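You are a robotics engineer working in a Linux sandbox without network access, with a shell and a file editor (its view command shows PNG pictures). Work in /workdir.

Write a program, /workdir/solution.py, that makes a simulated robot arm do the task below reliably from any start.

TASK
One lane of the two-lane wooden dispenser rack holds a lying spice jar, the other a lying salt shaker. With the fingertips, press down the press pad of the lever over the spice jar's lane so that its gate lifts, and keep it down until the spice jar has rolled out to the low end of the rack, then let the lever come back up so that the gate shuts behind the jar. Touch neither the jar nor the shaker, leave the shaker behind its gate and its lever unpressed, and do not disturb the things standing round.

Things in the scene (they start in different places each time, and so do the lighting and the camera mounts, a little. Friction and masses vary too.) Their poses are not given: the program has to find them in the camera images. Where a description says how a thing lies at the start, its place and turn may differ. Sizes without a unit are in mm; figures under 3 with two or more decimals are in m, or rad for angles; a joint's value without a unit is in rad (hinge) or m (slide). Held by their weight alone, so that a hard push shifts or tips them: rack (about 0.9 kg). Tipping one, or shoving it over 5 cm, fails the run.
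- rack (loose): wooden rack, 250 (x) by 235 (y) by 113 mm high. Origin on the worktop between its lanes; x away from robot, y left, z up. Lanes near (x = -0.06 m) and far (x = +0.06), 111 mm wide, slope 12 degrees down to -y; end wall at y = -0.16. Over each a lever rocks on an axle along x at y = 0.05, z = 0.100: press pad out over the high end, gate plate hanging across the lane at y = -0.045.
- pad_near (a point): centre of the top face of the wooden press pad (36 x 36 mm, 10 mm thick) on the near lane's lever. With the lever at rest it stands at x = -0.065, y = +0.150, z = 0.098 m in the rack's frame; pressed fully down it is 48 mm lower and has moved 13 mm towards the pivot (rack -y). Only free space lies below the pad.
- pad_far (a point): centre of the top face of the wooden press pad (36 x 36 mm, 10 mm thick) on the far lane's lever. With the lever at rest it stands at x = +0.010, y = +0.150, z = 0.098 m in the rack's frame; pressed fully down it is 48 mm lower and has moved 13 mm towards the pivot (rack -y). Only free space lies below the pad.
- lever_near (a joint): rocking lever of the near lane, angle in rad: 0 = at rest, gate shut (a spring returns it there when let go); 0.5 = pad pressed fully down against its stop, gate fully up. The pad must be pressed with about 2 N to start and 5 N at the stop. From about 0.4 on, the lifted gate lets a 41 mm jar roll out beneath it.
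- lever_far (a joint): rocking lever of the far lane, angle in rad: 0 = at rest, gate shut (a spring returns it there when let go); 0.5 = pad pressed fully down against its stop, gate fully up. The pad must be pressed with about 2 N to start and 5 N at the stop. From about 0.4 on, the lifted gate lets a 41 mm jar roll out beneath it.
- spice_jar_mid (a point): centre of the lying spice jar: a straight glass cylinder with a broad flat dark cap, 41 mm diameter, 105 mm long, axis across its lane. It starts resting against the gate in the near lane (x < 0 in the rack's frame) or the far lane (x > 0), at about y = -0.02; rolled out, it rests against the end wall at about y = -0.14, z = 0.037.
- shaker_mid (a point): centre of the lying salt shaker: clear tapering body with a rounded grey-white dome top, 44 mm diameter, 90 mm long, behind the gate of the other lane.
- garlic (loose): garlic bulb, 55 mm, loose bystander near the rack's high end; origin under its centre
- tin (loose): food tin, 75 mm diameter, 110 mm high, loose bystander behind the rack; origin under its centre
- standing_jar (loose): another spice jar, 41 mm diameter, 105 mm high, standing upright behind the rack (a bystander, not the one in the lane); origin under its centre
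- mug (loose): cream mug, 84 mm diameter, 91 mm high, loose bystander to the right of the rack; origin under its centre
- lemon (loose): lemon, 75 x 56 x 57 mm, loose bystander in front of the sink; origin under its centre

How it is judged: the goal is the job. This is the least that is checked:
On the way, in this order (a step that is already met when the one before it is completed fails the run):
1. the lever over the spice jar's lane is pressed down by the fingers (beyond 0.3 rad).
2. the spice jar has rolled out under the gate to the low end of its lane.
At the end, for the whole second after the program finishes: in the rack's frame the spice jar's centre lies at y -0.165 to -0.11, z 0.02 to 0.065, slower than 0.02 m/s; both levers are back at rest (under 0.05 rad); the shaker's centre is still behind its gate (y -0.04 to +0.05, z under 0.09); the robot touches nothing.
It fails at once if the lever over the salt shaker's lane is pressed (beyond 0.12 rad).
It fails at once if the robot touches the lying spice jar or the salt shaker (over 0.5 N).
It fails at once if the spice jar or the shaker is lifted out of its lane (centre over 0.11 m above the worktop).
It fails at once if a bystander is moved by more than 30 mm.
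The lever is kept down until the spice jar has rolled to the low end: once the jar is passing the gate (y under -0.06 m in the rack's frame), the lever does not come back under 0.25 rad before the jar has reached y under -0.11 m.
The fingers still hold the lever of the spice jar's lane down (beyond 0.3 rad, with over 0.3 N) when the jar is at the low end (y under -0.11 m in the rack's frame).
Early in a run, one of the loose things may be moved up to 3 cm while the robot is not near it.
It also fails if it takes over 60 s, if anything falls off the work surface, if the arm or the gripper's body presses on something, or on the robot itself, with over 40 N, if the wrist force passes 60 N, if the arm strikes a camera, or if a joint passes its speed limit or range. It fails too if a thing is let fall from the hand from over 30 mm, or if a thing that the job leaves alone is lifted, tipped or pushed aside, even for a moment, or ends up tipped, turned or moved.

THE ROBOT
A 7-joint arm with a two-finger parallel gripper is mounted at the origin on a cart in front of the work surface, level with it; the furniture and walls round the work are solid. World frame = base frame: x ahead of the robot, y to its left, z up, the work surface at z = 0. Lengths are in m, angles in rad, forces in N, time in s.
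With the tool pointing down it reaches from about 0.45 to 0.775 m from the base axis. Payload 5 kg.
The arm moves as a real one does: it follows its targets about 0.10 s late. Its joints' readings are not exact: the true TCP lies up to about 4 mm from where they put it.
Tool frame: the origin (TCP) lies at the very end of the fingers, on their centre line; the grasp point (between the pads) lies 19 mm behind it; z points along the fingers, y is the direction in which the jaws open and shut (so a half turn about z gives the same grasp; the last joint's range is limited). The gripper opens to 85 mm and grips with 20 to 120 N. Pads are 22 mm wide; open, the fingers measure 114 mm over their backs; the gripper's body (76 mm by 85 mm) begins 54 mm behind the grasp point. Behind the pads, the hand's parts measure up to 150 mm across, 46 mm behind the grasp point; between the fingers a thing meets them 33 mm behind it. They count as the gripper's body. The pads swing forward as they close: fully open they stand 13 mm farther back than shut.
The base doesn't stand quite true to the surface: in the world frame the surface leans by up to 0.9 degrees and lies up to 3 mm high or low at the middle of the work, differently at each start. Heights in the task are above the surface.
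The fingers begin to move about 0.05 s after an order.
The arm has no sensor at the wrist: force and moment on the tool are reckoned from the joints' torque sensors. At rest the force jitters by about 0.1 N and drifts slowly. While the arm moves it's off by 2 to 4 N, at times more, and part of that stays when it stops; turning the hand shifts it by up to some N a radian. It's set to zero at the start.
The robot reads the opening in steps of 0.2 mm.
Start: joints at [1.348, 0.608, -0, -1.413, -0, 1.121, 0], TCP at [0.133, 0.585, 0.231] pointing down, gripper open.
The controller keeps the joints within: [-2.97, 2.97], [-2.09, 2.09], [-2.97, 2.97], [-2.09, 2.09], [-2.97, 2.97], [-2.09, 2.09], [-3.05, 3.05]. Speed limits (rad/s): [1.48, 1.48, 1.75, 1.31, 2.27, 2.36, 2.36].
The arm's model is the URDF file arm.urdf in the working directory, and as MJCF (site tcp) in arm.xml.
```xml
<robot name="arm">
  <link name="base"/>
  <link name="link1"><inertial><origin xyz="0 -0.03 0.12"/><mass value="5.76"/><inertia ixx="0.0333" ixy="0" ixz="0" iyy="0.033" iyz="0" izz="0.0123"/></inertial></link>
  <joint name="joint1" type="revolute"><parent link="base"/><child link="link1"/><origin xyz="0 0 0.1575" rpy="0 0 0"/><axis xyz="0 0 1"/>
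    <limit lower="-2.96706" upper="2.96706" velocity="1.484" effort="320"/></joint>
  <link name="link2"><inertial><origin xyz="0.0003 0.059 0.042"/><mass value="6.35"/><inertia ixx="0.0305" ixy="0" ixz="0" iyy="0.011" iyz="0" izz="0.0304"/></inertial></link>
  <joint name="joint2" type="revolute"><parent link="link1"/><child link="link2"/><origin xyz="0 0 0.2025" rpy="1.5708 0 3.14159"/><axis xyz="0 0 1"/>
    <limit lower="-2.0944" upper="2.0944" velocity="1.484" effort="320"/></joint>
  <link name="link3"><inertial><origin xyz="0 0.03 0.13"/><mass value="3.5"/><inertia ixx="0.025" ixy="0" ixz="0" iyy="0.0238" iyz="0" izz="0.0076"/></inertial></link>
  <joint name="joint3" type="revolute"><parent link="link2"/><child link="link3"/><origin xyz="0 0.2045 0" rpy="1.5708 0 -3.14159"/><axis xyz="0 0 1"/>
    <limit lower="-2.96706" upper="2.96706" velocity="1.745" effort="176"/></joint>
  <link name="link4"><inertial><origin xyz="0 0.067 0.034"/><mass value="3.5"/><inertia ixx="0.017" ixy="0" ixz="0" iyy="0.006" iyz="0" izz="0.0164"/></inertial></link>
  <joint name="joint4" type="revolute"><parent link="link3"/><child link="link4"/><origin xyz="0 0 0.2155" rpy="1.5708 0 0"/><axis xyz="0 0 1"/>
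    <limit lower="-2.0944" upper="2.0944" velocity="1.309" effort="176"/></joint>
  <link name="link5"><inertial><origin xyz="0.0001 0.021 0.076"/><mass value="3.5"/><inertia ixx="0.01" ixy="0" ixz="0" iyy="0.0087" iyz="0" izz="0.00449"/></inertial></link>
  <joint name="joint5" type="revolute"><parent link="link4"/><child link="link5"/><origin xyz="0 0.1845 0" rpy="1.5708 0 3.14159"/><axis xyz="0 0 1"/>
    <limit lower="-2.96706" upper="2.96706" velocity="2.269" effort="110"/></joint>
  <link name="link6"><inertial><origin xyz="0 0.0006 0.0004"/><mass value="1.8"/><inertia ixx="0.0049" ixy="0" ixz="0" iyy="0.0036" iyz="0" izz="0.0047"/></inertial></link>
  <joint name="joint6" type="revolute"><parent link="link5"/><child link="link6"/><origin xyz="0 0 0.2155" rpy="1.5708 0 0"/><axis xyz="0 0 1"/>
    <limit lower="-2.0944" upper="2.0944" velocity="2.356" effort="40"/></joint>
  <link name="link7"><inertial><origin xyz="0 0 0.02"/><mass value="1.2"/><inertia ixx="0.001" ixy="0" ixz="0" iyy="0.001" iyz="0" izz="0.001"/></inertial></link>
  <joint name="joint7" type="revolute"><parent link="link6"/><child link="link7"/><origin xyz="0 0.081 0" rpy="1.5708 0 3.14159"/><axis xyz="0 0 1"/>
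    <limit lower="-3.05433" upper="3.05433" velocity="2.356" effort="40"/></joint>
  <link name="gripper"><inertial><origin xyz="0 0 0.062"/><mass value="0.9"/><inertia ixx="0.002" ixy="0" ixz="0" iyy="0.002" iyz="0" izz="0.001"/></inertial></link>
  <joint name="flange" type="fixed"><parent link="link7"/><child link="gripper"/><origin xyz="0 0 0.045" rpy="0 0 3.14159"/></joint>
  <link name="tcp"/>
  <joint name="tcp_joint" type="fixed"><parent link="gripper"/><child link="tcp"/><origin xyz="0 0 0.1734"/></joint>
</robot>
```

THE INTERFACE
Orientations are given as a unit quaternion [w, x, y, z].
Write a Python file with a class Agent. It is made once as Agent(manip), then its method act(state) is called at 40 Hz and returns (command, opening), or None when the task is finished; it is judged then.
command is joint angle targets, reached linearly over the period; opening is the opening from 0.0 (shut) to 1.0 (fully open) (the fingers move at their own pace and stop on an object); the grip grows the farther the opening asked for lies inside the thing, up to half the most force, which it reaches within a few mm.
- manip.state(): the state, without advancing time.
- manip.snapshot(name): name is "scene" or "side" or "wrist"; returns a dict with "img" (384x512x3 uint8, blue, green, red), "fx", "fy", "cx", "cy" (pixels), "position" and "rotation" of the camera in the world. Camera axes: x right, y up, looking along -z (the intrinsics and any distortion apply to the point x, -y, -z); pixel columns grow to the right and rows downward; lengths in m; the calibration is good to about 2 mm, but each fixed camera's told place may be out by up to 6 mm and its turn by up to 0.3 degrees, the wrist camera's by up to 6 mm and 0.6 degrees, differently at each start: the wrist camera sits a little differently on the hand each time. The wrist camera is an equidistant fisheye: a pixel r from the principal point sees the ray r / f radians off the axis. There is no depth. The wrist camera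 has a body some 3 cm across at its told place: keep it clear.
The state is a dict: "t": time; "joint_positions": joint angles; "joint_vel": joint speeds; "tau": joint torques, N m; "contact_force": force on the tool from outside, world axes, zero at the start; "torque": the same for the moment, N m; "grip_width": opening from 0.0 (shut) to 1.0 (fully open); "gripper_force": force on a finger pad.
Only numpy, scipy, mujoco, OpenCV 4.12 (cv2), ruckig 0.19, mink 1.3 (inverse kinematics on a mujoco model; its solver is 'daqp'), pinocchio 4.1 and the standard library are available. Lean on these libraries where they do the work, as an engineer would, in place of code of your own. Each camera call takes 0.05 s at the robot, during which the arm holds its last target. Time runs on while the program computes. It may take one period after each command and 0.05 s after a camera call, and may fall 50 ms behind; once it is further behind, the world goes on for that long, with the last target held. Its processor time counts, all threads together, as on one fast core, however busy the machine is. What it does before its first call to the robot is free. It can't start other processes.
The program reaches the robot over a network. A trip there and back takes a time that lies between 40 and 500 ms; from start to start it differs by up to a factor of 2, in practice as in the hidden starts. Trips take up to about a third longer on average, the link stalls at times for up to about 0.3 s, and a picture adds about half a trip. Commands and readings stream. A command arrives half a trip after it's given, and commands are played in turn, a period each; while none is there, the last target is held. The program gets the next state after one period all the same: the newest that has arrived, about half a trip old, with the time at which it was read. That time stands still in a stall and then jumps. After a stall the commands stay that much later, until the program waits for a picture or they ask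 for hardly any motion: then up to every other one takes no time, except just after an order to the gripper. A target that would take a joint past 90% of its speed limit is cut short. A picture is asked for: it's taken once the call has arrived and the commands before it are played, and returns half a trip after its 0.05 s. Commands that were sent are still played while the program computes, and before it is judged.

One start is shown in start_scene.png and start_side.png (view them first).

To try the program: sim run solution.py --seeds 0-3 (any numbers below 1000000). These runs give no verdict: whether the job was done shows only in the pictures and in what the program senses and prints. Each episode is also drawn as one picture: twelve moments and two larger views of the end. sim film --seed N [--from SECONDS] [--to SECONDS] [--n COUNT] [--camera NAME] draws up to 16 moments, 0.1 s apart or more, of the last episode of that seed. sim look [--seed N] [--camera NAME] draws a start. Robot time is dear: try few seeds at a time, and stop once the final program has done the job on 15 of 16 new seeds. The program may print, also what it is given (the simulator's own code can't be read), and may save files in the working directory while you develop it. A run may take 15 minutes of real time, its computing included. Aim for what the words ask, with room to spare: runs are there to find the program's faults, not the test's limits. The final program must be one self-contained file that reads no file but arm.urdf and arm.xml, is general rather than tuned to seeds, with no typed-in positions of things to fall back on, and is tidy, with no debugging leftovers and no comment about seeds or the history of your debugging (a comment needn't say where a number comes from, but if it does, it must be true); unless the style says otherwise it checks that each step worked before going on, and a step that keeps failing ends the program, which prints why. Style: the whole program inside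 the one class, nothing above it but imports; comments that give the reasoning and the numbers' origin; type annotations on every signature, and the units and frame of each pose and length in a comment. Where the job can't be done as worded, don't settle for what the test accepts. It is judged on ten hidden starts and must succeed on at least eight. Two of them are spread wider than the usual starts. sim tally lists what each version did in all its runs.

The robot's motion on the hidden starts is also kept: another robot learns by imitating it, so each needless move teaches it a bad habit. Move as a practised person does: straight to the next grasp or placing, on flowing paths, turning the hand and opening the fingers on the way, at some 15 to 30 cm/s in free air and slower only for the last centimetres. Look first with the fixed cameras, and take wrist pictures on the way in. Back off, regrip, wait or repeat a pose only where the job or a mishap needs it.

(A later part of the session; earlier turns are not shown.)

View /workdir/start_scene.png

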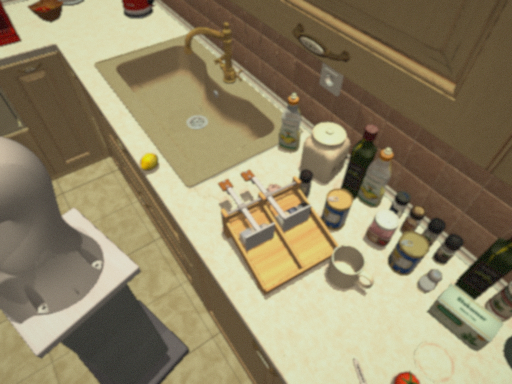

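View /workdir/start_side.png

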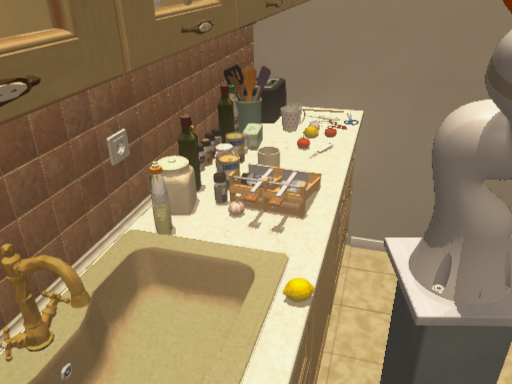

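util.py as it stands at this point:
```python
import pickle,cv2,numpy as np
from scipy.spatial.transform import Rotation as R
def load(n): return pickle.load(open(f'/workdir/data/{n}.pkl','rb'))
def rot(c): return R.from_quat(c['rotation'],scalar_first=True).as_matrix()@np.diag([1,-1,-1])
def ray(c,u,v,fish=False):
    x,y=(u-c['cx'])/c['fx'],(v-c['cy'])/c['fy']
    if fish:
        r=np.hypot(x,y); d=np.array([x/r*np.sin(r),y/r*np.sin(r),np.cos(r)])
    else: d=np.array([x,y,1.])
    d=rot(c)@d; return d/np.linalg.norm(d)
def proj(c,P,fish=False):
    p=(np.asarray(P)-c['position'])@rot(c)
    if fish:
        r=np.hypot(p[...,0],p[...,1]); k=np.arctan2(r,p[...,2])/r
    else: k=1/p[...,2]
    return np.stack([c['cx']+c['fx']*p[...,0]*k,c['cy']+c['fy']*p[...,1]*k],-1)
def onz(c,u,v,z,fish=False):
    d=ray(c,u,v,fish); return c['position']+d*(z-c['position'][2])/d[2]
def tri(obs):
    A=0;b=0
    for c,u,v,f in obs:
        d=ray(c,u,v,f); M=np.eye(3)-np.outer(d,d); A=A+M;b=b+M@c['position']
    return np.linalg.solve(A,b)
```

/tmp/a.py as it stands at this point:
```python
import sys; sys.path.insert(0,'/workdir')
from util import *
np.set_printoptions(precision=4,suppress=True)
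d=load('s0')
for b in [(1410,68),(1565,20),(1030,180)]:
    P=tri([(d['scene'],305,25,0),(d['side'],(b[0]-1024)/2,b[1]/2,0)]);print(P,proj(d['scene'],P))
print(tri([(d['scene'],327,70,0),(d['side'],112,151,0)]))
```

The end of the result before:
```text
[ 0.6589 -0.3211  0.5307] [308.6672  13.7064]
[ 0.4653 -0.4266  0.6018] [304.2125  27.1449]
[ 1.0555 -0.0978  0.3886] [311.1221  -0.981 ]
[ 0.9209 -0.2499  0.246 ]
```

```bash
cd /workdir; sim run survey.py --seeds 0; ls pics; cat > /tmp/a.py <<'E'
import sys; sys.path.insert(0,'/workdir')
from util import *
import mujoco
np.set_printoptions(precision=4,suppress=True,linewidth=150)
d=load('survey')
w=[p[1]['img'] for p in d['pics'] if p[0]=='wrist']
t=[cv2.resize(i,None,fx=2,fy=2,interpolation=cv2.INTER_CUBIC) for i in w]
cv2.imwrite('/tmp/z.png',np.vstack([np.hstack(t[:2]),np.hstack(t[2:4])]))
o=[cv2.resize(p[1]['img'][130:322,130:386],None,fx=4,fy=4,interpolation=cv2.INTER_CUBIC) for p in d['pics'] if p[0]!='wrist']
cv2.imwrite('/tmp/z2.png',np.vstack([np.hstack(t[4:6]),np.hstack(o[2:4])]))
m=mujoco.MjModel.from_xml_path('arm.xml');dd=mujoco.MjData(m)
def fk(q): dd.qpos[:]=q;mujoco.mj_kinematics(m,dd);return dd.site_xpos[0].copy()
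for st,q in d['log'][-235::2]: print('%.3f'%st['t'],fk(q),fk(st['joint_positions']),st['contact_force'].round(2),round(st['gripper_force'],1))
E
python /tmp/a.py
```

View /tmp/z.png

View /tmp/z2.png

```text
seed 0: ran (20.19 s)
  peaks (forces smoothed over 0.04 s; joint_speed as a share of its limit): {'wrist_N': 5.35, 'joint_speed': 0.67}
seed 0 drawn, picture: /workdir/pics/film_9_0.png
1 run
film_9_0.png
look_1.png
look_2.png
9.750 [ 0.4769 -0.1685  0.148 ] [ 0.477  -0.1685  0.148 ] [ 4.54 -8.35  0.5 ] 0.0
9.800 [ 0.4764 -0.1684  0.1479] [ 0.477  -0.1685  0.148 ] [ 4.62 -8.25  0.44] 0.0
9.850 [ 0.475  -0.1682  0.1477] [ 0.477  -0.1685  0.148 ] [ 4.67 -8.28  0.58] 0.0
9.900 [ 0.4727 -0.168   0.1474] [ 0.477  -0.1685  0.148 ] [ 4.57 -8.26  0.52] 0.0
9.950 [ 0.4693 -0.1675  0.147 ] [ 0.477  -0.1685  0.148 ] [ 4.63 -8.31  0.57] 0.0
10.000 [ 0.4649 -0.167   0.1464] [ 0.477  -0.1685  0.148 ] [ 4.62 -8.38  0.55] 0.0
10.050 [ 0.4595 -0.1663  0.1456] [ 0.4769 -0.1685  0.148 ] [ 4.68 -8.02  0.57] 0.0
10.108 [ 0.4534 -0.1655  0.1448] [ 0.4763 -0.1685  0.1479] [ 5.25 -7.52  1.27] 0.0
10.150 [ 0.4467 -0.1647  0.1439] [ 0.4754 -0.1683  0.1478] [ 6.78 -7.25  1.  ] 0.0
10.208 [ 0.4398 -0.1638  0.143 ] [ 0.4731 -0.168   0.1475] [ 6.43 -7.89 -0.34] 0.0
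10.250 [ 0.4329 -0.1629  0.1421] [ 0.4707 -0.1677  0.1471] [ 7.1  -7.68 -0.13] 0.0
10.300 [ 0.4262 -0.1621  0.1412] [ 0.4669 -0.1672  0.1466] [ 7.63 -7.48  0.08] 0.0
10.350 [ 0.4201 -0.1613  0.1404] [ 0.4621 -0.1666  0.146 ] [ 6.34 -7.76  0.05] 0.0
10.408 [ 0.4147 -0.1606  0.1396] [ 0.4555 -0.1658  0.1451] [ 6.93 -6.65 -0.49] 0.0
10.450 [ 0.4103 -0.1601  0.139 ] [ 0.4503 -0.1651  0.1444] [ 6.57 -6.01 -1.06] 0.0
10.508 [ 0.4069 -0.1596  0.1386] [ 0.4425 -0.1641  0.1433] [ 5.86 -6.57 -0.29] 0.0
10.550 [ 0.4046 -0.1593  0.1383] [ 0.4368 -0.1634  0.1426] [ 5.83 -6.92 -0.16] 0.0
10.600 [ 0.4032 -0.1592  0.1381] [ 0.4302 -0.1626  0.1417] [ 6.33 -7.38 -0.4 ] 0.0
10.650 [ 0.4027 -0.1591  0.138 ] [ 0.4239 -0.1618  0.1408] [ 6.49 -7.66 -0.57] 0.0
10.700 [ 0.4026 -0.1591  0.138 ] [ 0.4182 -0.1611  0.1401] [ 6.12 -6.58 -0.26] 0.0
10.750 [ 0.4026 -0.1591  0.138 ] [ 0.4133 -0.1605  0.1394] [ 4.99 -6.92 -0.99] 0.0
10.800 [ 0.4026 -0.1591  0.138 ] [ 0.4094 -0.16    0.1389] [ 5.65 -6.93 -0.9 ] 0.0
10.850 [ 0.4026 -0.1591  0.138 ] [ 0.4064 -0.1596  0.1385] [ 5.39 -6.41 -0.3 ] 0.0
10.900 [ 0.4026 -0.1591  0.138 ] [ 0.4045 -0.1594  0.1383] [ 5.72 -6.52 -1.04] 0.0
10.958 [ 0.4026 -0.1591  0.138 ] [ 0.4033 -0.1592  0.1381] [ 5.97 -6.52 -1.99] 0.0
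11.000 [ 0.4026 -0.1591  0.138 ] [ 0.4029 -0.1592  0.138 ] [ 6.4  -6.61 -2.17] 0.0
12.233 [ 0.4026 -0.1591  0.136 ] [ 0.4026 -0.1591  0.138 ] [ 6.21 -6.92 -2.23] 0.0
12.283 [ 0.4026 -0.1591  0.134 ] [ 0.4026 -0.1591  0.138 ] [ 6.2  -6.97 -2.22] 0.0
12.333 [ 0.4026 -0.1591  0.132 ] [ 0.4026 -0.1591  0.138 ] [ 6.23 -6.89 -2.14] 0.0
12.392 [ 0.4026 -0.1591  0.13  ] [ 0.4026 -0.1591  0.138 ] [ 6.24 -6.92 -2.17] 0.0
12.433 [ 0.4026 -0.1591  0.128 ] [ 0.4026 -0.1591  0.138 ] [ 6.15 -6.88 -2.23] 0.0
12.483 [ 0.4026 -0.1591  0.126 ] [ 0.4027 -0.1591  0.1378] [ 6.68 -6.98 -1.12] 0.0
12.533 [ 0.4026 -0.1591  0.124 ] [ 0.4027 -0.1591  0.1368] [ 6.27 -6.58 -1.09] 0.0
12.592 [ 0.4026 -0.1591  0.122 ] [ 0.4027 -0.1591  0.135 ] [ 5.86 -6.23 -0.48] 0.0
12.633 [ 0.4026 -0.1591  0.12  ] [ 0.4026 -0.1591  0.1334] [ 5.   -6.66 -0.37] 0.0
12.683 [ 0.4026 -0.1591  0.118 ] [ 0.4026 -0.1591  0.1315] [ 5.05 -7.08 -0.4 ] 0.0
12.733 [ 0.4026 -0.1591  0.116 ] [ 0.4026 -0.1591  0.1295] [ 4.93 -6.54  0.04] 0.0
12.792 [ 0.4026 -0.1591  0.114 ] [ 0.4026 -0.1591  0.1271] [ 6.   -5.99 -0.42] 0.0
12.842 [ 0.4026 -0.1591  0.112 ] [ 0.4026 -0.1591  0.1251] [ 5.64 -6.78  0.25] 0.0
12.883 [ 0.4026 -0.1591  0.11  ] [ 0.4026 -0.1591  0.1235] [ 5.2  -6.9   0.48] 0.0
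12.933 [ 0.4026 -0.1591  0.108 ] [ 0.4026 -0.1591  0.1215] [ 5.1  -7.58  0.47] 0.0
12.992 [ 0.4026 -0.1591  0.106 ] [ 0.4026 -0.1591  0.1192] [ 5.22 -7.72  0.22] 0.0
13.033 [ 0.4026 -0.1591  0.104 ] [ 0.4026 -0.1591  0.1175] [ 5.49 -7.44  0.21] 0.0
13.083 [ 0.4026 -0.1591  0.102 ] [ 0.4026 -0.1591  0.1155] [ 5.83 -6.64  1.15] 0.0
13.142 [ 0.4026 -0.1591  0.1   ] [ 0.4026 -0.1591  0.1131] [ 5.16 -7.45  0.25] 0.0
13.183 [ 0.4026 -0.1591  0.098 ] [ 0.4026 -0.1591  0.1115] [ 4.83 -6.82  0.59] 0.0
13.233 [ 0.4025 -0.1595  0.0959] [ 0.4026 -0.1591  0.1095] [ 4.96 -7.38  0.16] 0.0
13.283 [ 0.4025 -0.1599  0.0938] [ 0.4026 -0.1591  0.1075] [ 4.43 -8.54 -0.39] 0.0
13.333 [ 0.4024 -0.1603  0.0917] [ 0.4026 -0.1591  0.1055] [ 3.06 -7.58  0.26] 0.0
13.392 [ 0.4024 -0.1607  0.0896] [ 0.4026 -0.1591  0.1032] [ 3.89 -7.24  0.46] 0.0
13.433 [ 0.4023 -0.1611  0.0875] [ 0.4026 -0.1591  0.1015] [ 3.03 -6.54  2.16] 1.0
13.483 [ 0.4023 -0.1615  0.0854] [ 0.4026 -0.1592  0.0995] [ 2.99 -6.62  2.34] 1.1
13.533 [ 0.4022 -0.1619  0.0833] [ 0.4026 -0.1593  0.0975] [ 3.7  -5.24  2.4 ] 1.1
13.583 [ 0.4022 -0.1623  0.0812] [ 0.4025 -0.1596  0.0954] [ 4.92 -5.67  2.28] 1.1
13.633 [ 0.4021 -0.1627  0.0791] [ 0.4025 -0.1599  0.0933] [ 5.   -5.91  1.69] 1.2
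13.683 [ 0.4021 -0.1631  0.077 ] [ 0.4024 -0.1603  0.0912] [ 4.83 -4.56  2.16] 1.2
13.742 [ 0.402  -0.1635  0.0749] [ 0.4024 -0.1607  0.0887] [ 6.05 -4.56  2.02] 1.3
13.783 [ 0.402  -0.1639  0.0728] [ 0.4023 -0.161   0.087 ] [ 5.71 -3.4   2.12] 1.3
13.833 [ 0.4019 -0.1643  0.0707] [ 0.4023 -0.1614  0.0849] [ 4.82 -3.79  2.35] 1.4
13.883 [ 0.4019 -0.1647  0.0686] [ 0.4022 -0.1618  0.0828] [ 4.56 -2.28  3.18] 1.4
13.933 [ 0.4018 -0.1651  0.0665] [ 0.4022 -0.1622  0.0807] [ 3.52 -4.16  2.64] 1.5
13.983 [ 0.4018 -0.1654  0.0644] [ 0.4021 -0.1626  0.0786] [ 3.32 -3.92  3.48] 1.5
14.033 [ 0.4017 -0.1658  0.0623] [ 0.4021 -0.1631  0.0765] [ 3.84 -4.48  3.01] 1.6
14.083 [ 0.4017 -0.1662  0.0602] [ 0.402  -0.1635  0.0744] [ 3.36 -6.08  3.66] 1.6
14.133 [ 0.4016 -0.1666  0.0581] [ 0.4019 -0.164   0.0723] [ 2.96 -7.42  3.92] 1.7
14.192 [ 0.4016 -0.167   0.056 ] [ 0.4019 -0.1645  0.0699] [ 3.99 -8.27  4.67] 1.7
14.233 [ 0.4016 -0.167   0.056 ] [ 0.4019 -0.1649  0.0681] [ 2.82 -8.32  5.23] 1.9
14.292 [ 0.4016 -0.167   0.056 ] [ 0.4019 -0.1653  0.0657] [ 4.04 -7.83  4.56] 1.9
14.333 [ 0.4016 -0.167   0.056 ] [ 0.4018 -0.1657  0.0639] [ 3.96 -8.72  4.71] 1.9
14.383 [ 0.4016 -0.167   0.056 ] [ 0.4018 -0.1661  0.0619] [ 4.25 -8.91  5.43] 2.0
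14.433 [ 0.4016 -0.167   0.056 ] [ 0.4018 -0.1665  0.0598] [ 4.89 -8.72  4.89] 2.0
14.483 [ 0.4016 -0.167   0.056 ] [ 0.4017 -0.1668  0.0578] [ 5.   -9.28  4.46] 2.0
14.533 [ 0.4016 -0.167   0.056 ] [ 0.4017 -0.167   0.0568] [ 4.83 -8.55  5.06] 2.0
14.592 [ 0.4016 -0.167   0.056 ] [ 0.4016 -0.1671  0.0563] [ 4.15 -8.58  4.66] 2.0
14.633 [ 0.4016 -0.167   0.056 ] [ 0.4016 -0.1671  0.0562] [ 4.11 -8.88  4.84] 2.0
14.683 [ 0.4016 -0.167   0.056 ] [ 0.4016 -0.1671  0.0561] [ 4.07 -8.58  4.68] 2.0
14.742 [ 0.4016 -0.167   0.056 ] [ 0.4016 -0.1672  0.0561] [ 4.02 -8.65  4.72] 2.0
14.792 [ 0.4016 -0.167   0.056 ] [ 0.4016 -0.1672  0.0561] [ 4.   -8.66  4.75] 2.0
14.833 [ 0.4016 -0.167   0.056 ] [ 0.4016 -0.1671  0.0561] [ 3.91 -8.67  4.84] 2.0
14.883 [ 0.4016 -0.167   0.056 ] [ 0.4016 -0.1671  0.0561] [ 3.92 -8.66  4.81] 2.0
14.933 [ 0.4016 -0.167   0.056 ] [ 0.4016 -0.1671  0.0561] [ 3.91 -8.63  4.8 ] 2.0
14.983 [ 0.4016 -0.167   0.056 ] [ 0.4016 -0.1671  0.0561] [ 3.82 -8.59  4.77] 2.0
15.042 [ 0.4016 -0.167   0.056 ] [ 0.4016 -0.1672  0.0561] [ 3.81 -8.61  4.75] 2.0
15.083 [ 0.4016 -0.167   0.056 ] [ 0.4016 -0.1672  0.0561] [ 3.8  -8.56  4.84] 2.0
16.333 [ 0.4016 -0.167   0.0561] [ 0.4016 -0.1671  0.0561] [ 3.77 -8.67  4.82] 2.0
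16.375 [ 0.4016 -0.1669  0.0567] [ 0.4016 -0.1671  0.0561] [ 3.76 -8.66  4.81] 2.0
16.425 [ 0.4016 -0.1666  0.058 ] [ 0.4016 -0.1671  0.0561] [ 3.8  -8.61  4.84] 2.0
16.483 [ 0.4017 -0.1662  0.0603] [ 0.4016 -0.1671  0.0561] [ 3.84 -8.71  4.82] 2.0
16.525 [ 0.4018 -0.1656  0.0636] [ 0.4016 -0.1672  0.0561] [ 3.81 -8.6   4.86] 2.0
16.575 [ 0.4019 -0.1649  0.0676] [ 0.4016 -0.1671  0.0561] [ 3.85 -8.67  4.63] 2.0
16.625 [ 0.402  -0.164   0.0721] [ 0.4016 -0.1671  0.0562] [ 3.75 -8.37  4.32] 1.9
16.683 [ 0.4021 -0.1631  0.077 ] [ 0.4016 -0.167   0.0566] [ 4.05 -7.52  2.87] 1.9
16.725 [ 0.4022 -0.1621  0.0819] [ 0.4016 -0.1668  0.0574] [ 4.67 -5.98  1.06] 1.8
16.775 [ 0.4023 -0.1613  0.0864] [ 0.4017 -0.1663  0.0591] [ 5.86 -3.88 -1.28] 1.8
16.825 [ 0.4024 -0.1605  0.0904] [ 0.4017 -0.1658  0.0617] [ 5.36 -4.01 -1.3 ] 1.7
16.875 [ 0.4025 -0.1599  0.0937] [ 0.4017 -0.1651  0.065 ] [ 5.55 -4.62 -0.44] 1.6
16.933 [ 0.4026 -0.1595  0.096 ] [ 0.4018 -0.1642  0.0698] [ 4.82 -5.09 -1.71] 1.5
16.975 [ 0.4026 -0.1592  0.0973] [ 0.4019 -0.1635  0.0736] [ 4.39 -4.61 -1.08] 1.4
17.025 [ 0.4026 -0.1591  0.0979] [ 0.4021 -0.1626  0.0783] [ 4.75 -4.06  0.63] 1.3
17.075 [ 0.4026 -0.1591  0.098 ] [ 0.4023 -0.1618  0.083 ] [ 5.64 -3.43  0.97] 1.2
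17.125 [ 0.4026 -0.1591  0.0982] [ 0.4024 -0.161   0.0873] [ 4.54 -4.83  0.33] 1.1
17.175 [ 0.4026 -0.1591  0.0994] [ 0.4025 -0.1603  0.0909] [ 4.32 -5.71 -0.38] 1.1
17.225 [ 0.4026 -0.1591  0.1021] [ 0.4026 -0.1599  0.0939] [ 4.23 -7.35 -0.05] 1.0
17.275 [ 0.4026 -0.1591  0.1064] [ 0.4026 -0.1595  0.0959] [ 4.79 -8.98 -0.32] 1.0
17.325 [ 0.4026 -0.1591  0.1119] [ 0.4027 -0.1594  0.0971] [ 4.37 -9.21 -0.59] 1.0
17.375 [ 0.4026 -0.1591  0.118 ] [ 0.4027 -0.1593  0.0977] [ 4.62 -9.72 -0.91] 1.0
17.433 [ 0.4026 -0.1591  0.1241] [ 0.4027 -0.1592  0.0982] [  4.81 -10.21  -1.62] 1.0
17.483 [ 0.4026 -0.1591  0.1296] [ 0.4026 -0.1592  0.0992] [  4.71 -10.66  -2.57] 0.9
17.525 [ 0.4026 -0.1591  0.1339] [ 0.4026 -0.1592  0.1008] [ 4.94 -9.57 -3.55] 0.8
17.583 [ 0.4026 -0.1591  0.1366] [ 0.4026 -0.1591  0.1046] [ 4.23 -7.37 -5.54] 0.0
17.633 [ 0.4026 -0.1591  0.1378] [ 0.4025 -0.1591  0.1093] [ 4.11 -6.98 -4.98] 0.0
17.683 [ 0.4026 -0.1591  0.138 ] [ 0.4025 -0.1591  0.1148] [ 4.31 -6.73 -3.37] 0.0
17.725 [ 0.4026 -0.1591  0.138 ] [ 0.4026 -0.1591  0.1197] [ 4.59 -5.8  -3.06] 0.0
17.783 [ 0.4026 -0.1591  0.138 ] [ 0.4027 -0.1591  0.1262] [ 4.57 -6.09 -1.05] 0.0
17.833 [ 0.4026 -0.1591  0.138 ] [ 0.4027 -0.1591  0.1309] [ 4.63 -6.1  -1.8 ] 0.0
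17.875 [ 0.4026 -0.1591  0.138 ] [ 0.4027 -0.1592  0.1339] [ 4.71 -6.55 -2.57] 0.0
17.925 [ 0.4026 -0.1591  0.138 ] [ 0.4027 -0.1592  0.1362] [ 5.49 -7.04 -1.91] 0.0
17.983 [ 0.4026 -0.1591  0.138 ] [ 0.4027 -0.1591  0.1374] [ 5.53 -7.36 -1.69] 0.0
```

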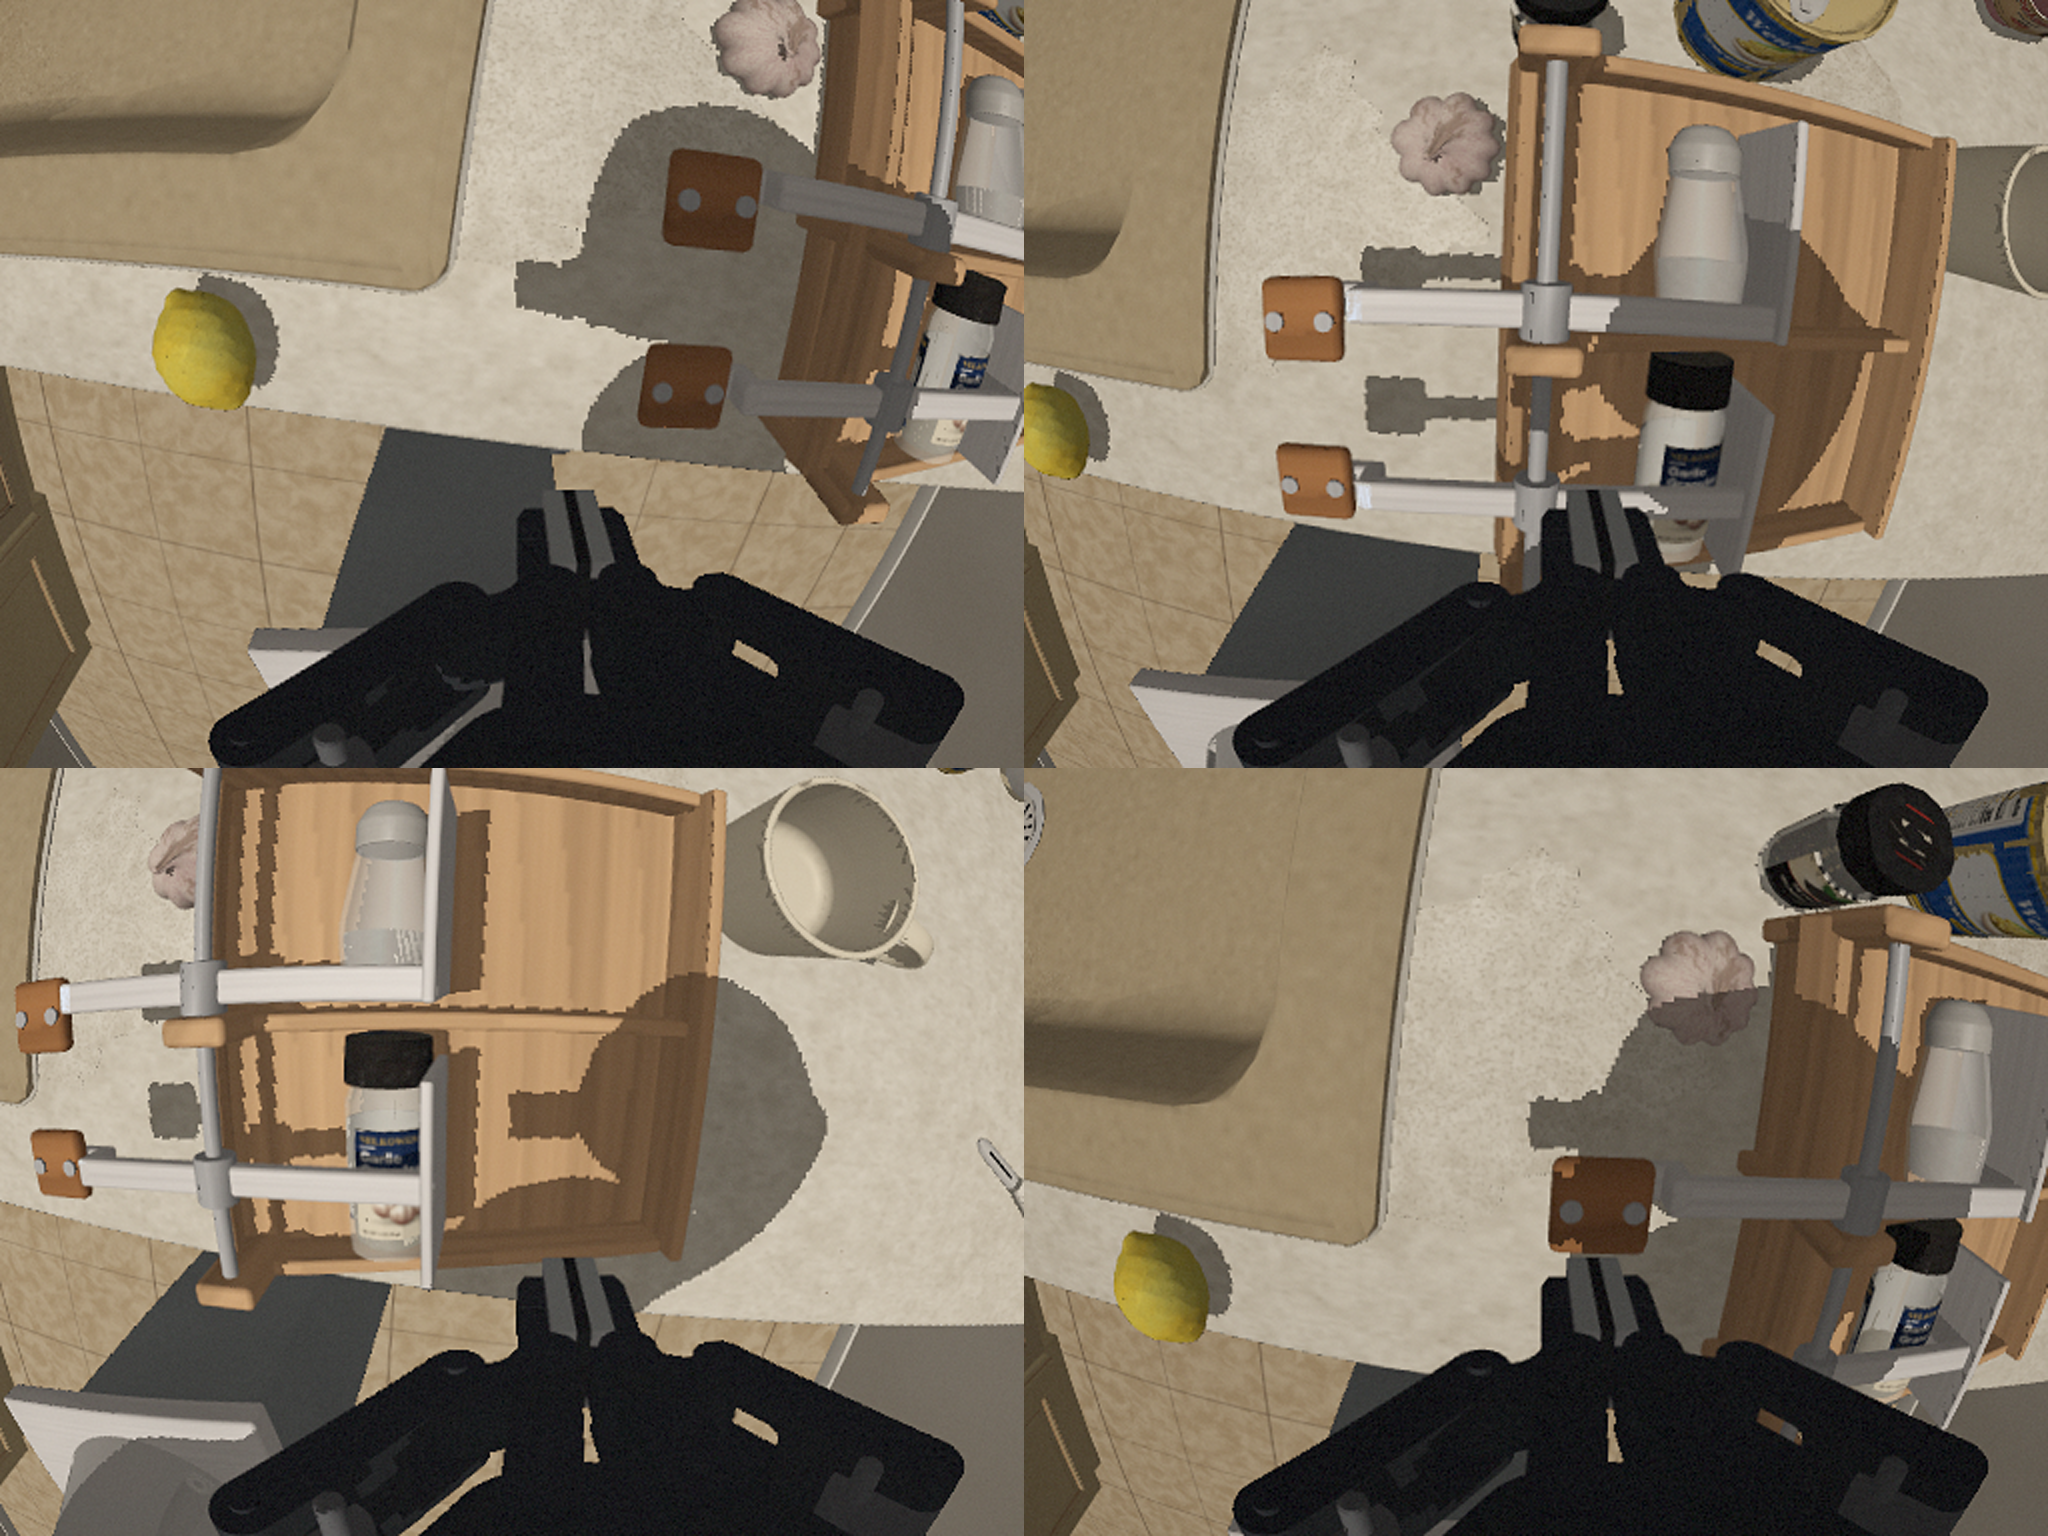

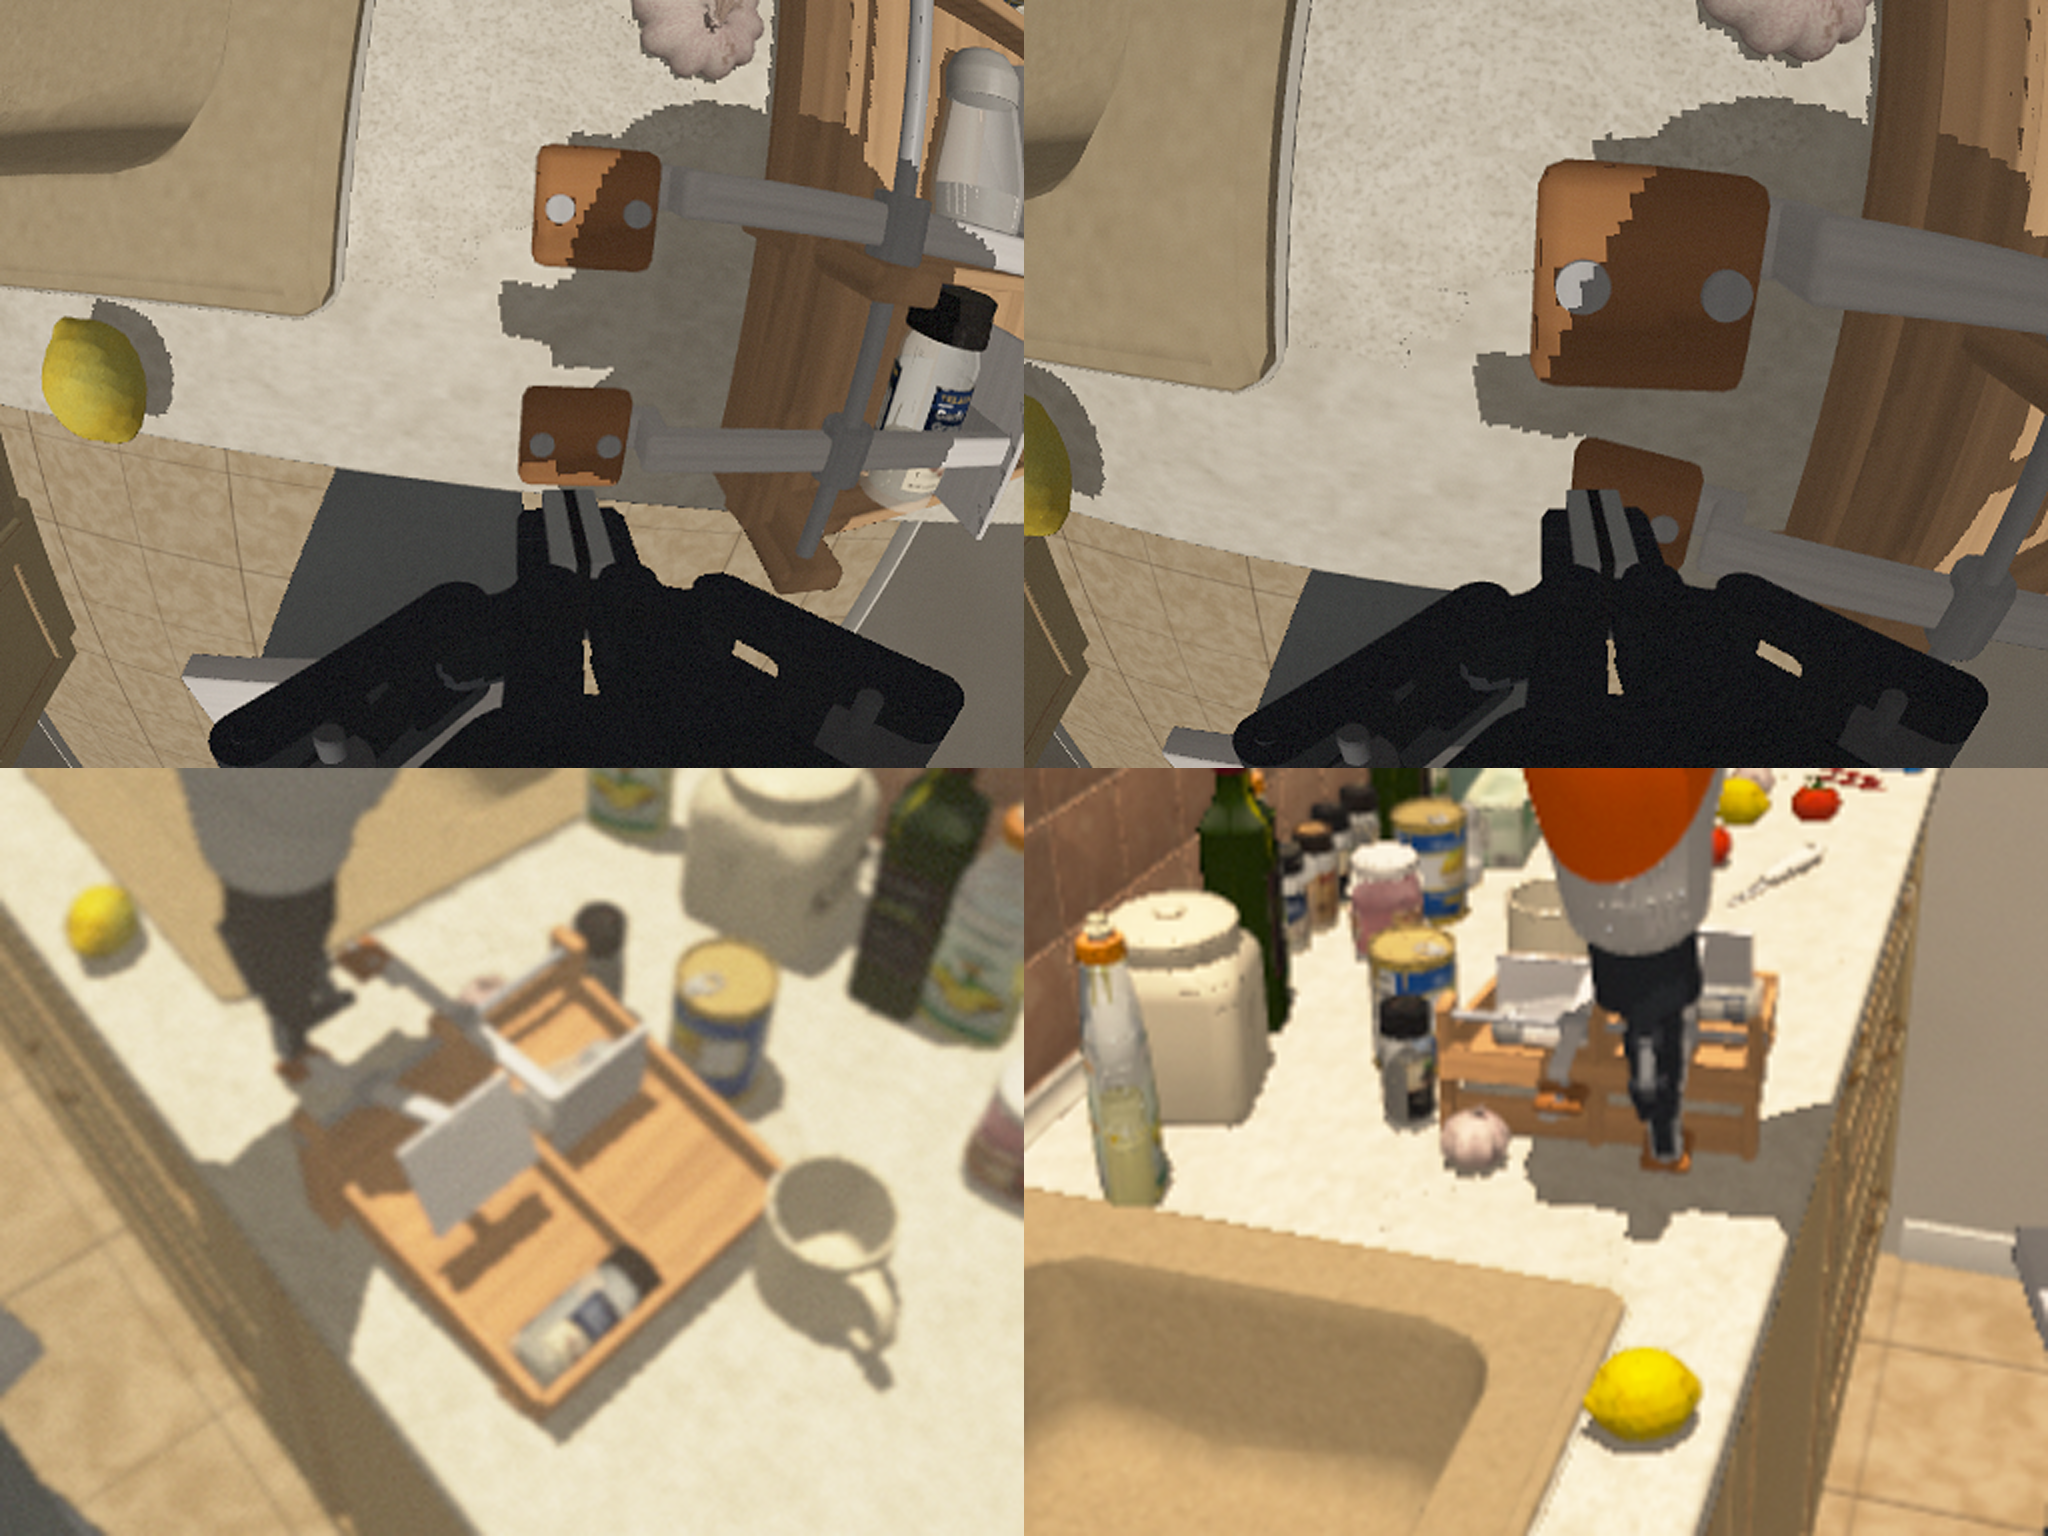

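```bash
cd /workdir; cat > /tmp/a.py <<'E'
import sys; sys.path.insert(0,'/workdir')
from util import *
import mujoco
np.set_printoptions(precision=4,suppress=True,linewidth=150)
d=load('survey')
w=[p for p in d['pics'] if p[0]=='wrist']
def T(**k): return tri([(w[int(n[1])-1][1],(u%1024)/2-.25,(v%768)/2-.25,1) for n,(u,v) in k.items()])
far=T(v2=(1302,319),v3=(42,1017),v1=(713,200),v4=(1602,1205),v5=(597,208)); near=T(v2=(1315,480),v3=(58,1164),v1=(685,385),v5=(575,435))
print(far,near,np.linalg.norm(far-near))
yaw=np.arctan2(*(far-near)[1::-1]);Rz=R.from_euler('z',yaw);o=(far+near)/2-Rz.apply([-.0275,.15,.098]);print(o,yaw)
L=lambda P:Rz.inv().apply(P-o)
for n,k in dict(endwall_far_top=dict(v2=(1955,140),v3=(724,792)),endwall_near_top=dict(v2=(1882,537),v3=(682,1258)),
 gate_far_out=dict(v2=(1804,123),v4=(2047,1015)),gate_far_in=dict(v2=(1785,342),v3=(428,1000),v4=(2033,1220)),gate_near_in=dict(v2=(1772,413),v3=(428,1077),v4=(2007,1283)),
 gate_near_out=dict(v3=(427,1287),v5=(980,537),v1=(1003,482)),
 midpost=dict(v2=(1543,361),v3=(194,1033),v4=(1853,1250)),farpost=dict(v2=(1560,40),v4=(1893,922)),nearpost=dict(v3=(226,1298),v5=(808,575)),
 hubfar=dict(v2=(1545,312),v3=(200,988),v5=(905,232),v4=(1866,1200)),barend=dict(v2=(1362,305),v3=(70,995),v5=(686,190),v4=(1675,1195)),
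 cap=dict(v2=(1690,378),v3=(388,1060),v5=(955,322)),div_end=dict(v2=(1905,346),v3=(687,1030)),high_far=dict(v2=(1514,62),v4=(1768,925)),
 dome=dict(v2=(1705,150),v3=(391,828),v5=(983,78))).items(): print(n,L(T(**k)))
m=mujoco.MjModel.from_xml_path('arm.xml');dd=mujoco.MjData(m)
t=[]
for _,c,st in w[:5]:
    dd.qpos[:]=st['joint_positions'];mujoco.mj_kinematics(m,dd);Rt=dd.site_xmat[0].reshape(3,3)
    y,z=np.meshgrid(np.arange(-.025,.025,.000125),np.arange(.015,-.045,-.000125))
    P=np.stack([0*y+.011,y,z],-1)@Rt.T+dd.site_xpos[0]
    uv=proj(c,P,1).astype('f4');t.append(cv2.remap(c['img'],uv[...,0],uv[...,1],cv2.INTER_CUBIC))
cv2.imwrite('/tmp/z.png',(255*(np.hstack(t)/255)**.6).astype('u1'))
E
python /tmp/a.py
```

View /tmp/z.png

```text
[ 0.4746 -0.1787  0.1014] [ 0.4017 -0.166   0.1023] 0.07398564134835611
[ 0.4397 -0.3248  0.0039] -0.1713873153994787
endwall_far_top [ 0.123  -0.1748  0.0466]
endwall_near_top [-0.1239 -0.1785  0.0437]
gate_far_out [ 0.1024 -0.0576  0.083 ]
gate_far_in [ 0.0121 -0.0462  0.1109]
gate_near_in [-0.0189 -0.0462  0.1084]
gate_near_out [-0.1065 -0.0463  0.1111]
midpost [-0.0012  0.0512  0.108 ]
farpost [0.1219 0.0495 0.0954]
nearpost [-0.1201  0.0492  0.1109]
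hubfar [0.0171 0.0497 0.1055]
barend [0.0174 0.1245 0.1019]
cap [-0.0194 -0.0222  0.0659]
div_end [-0.0007 -0.1678  0.0306]
high_far [0.1238 0.0706 0.0261]
dome [ 0.0875 -0.0199  0.0606]
```

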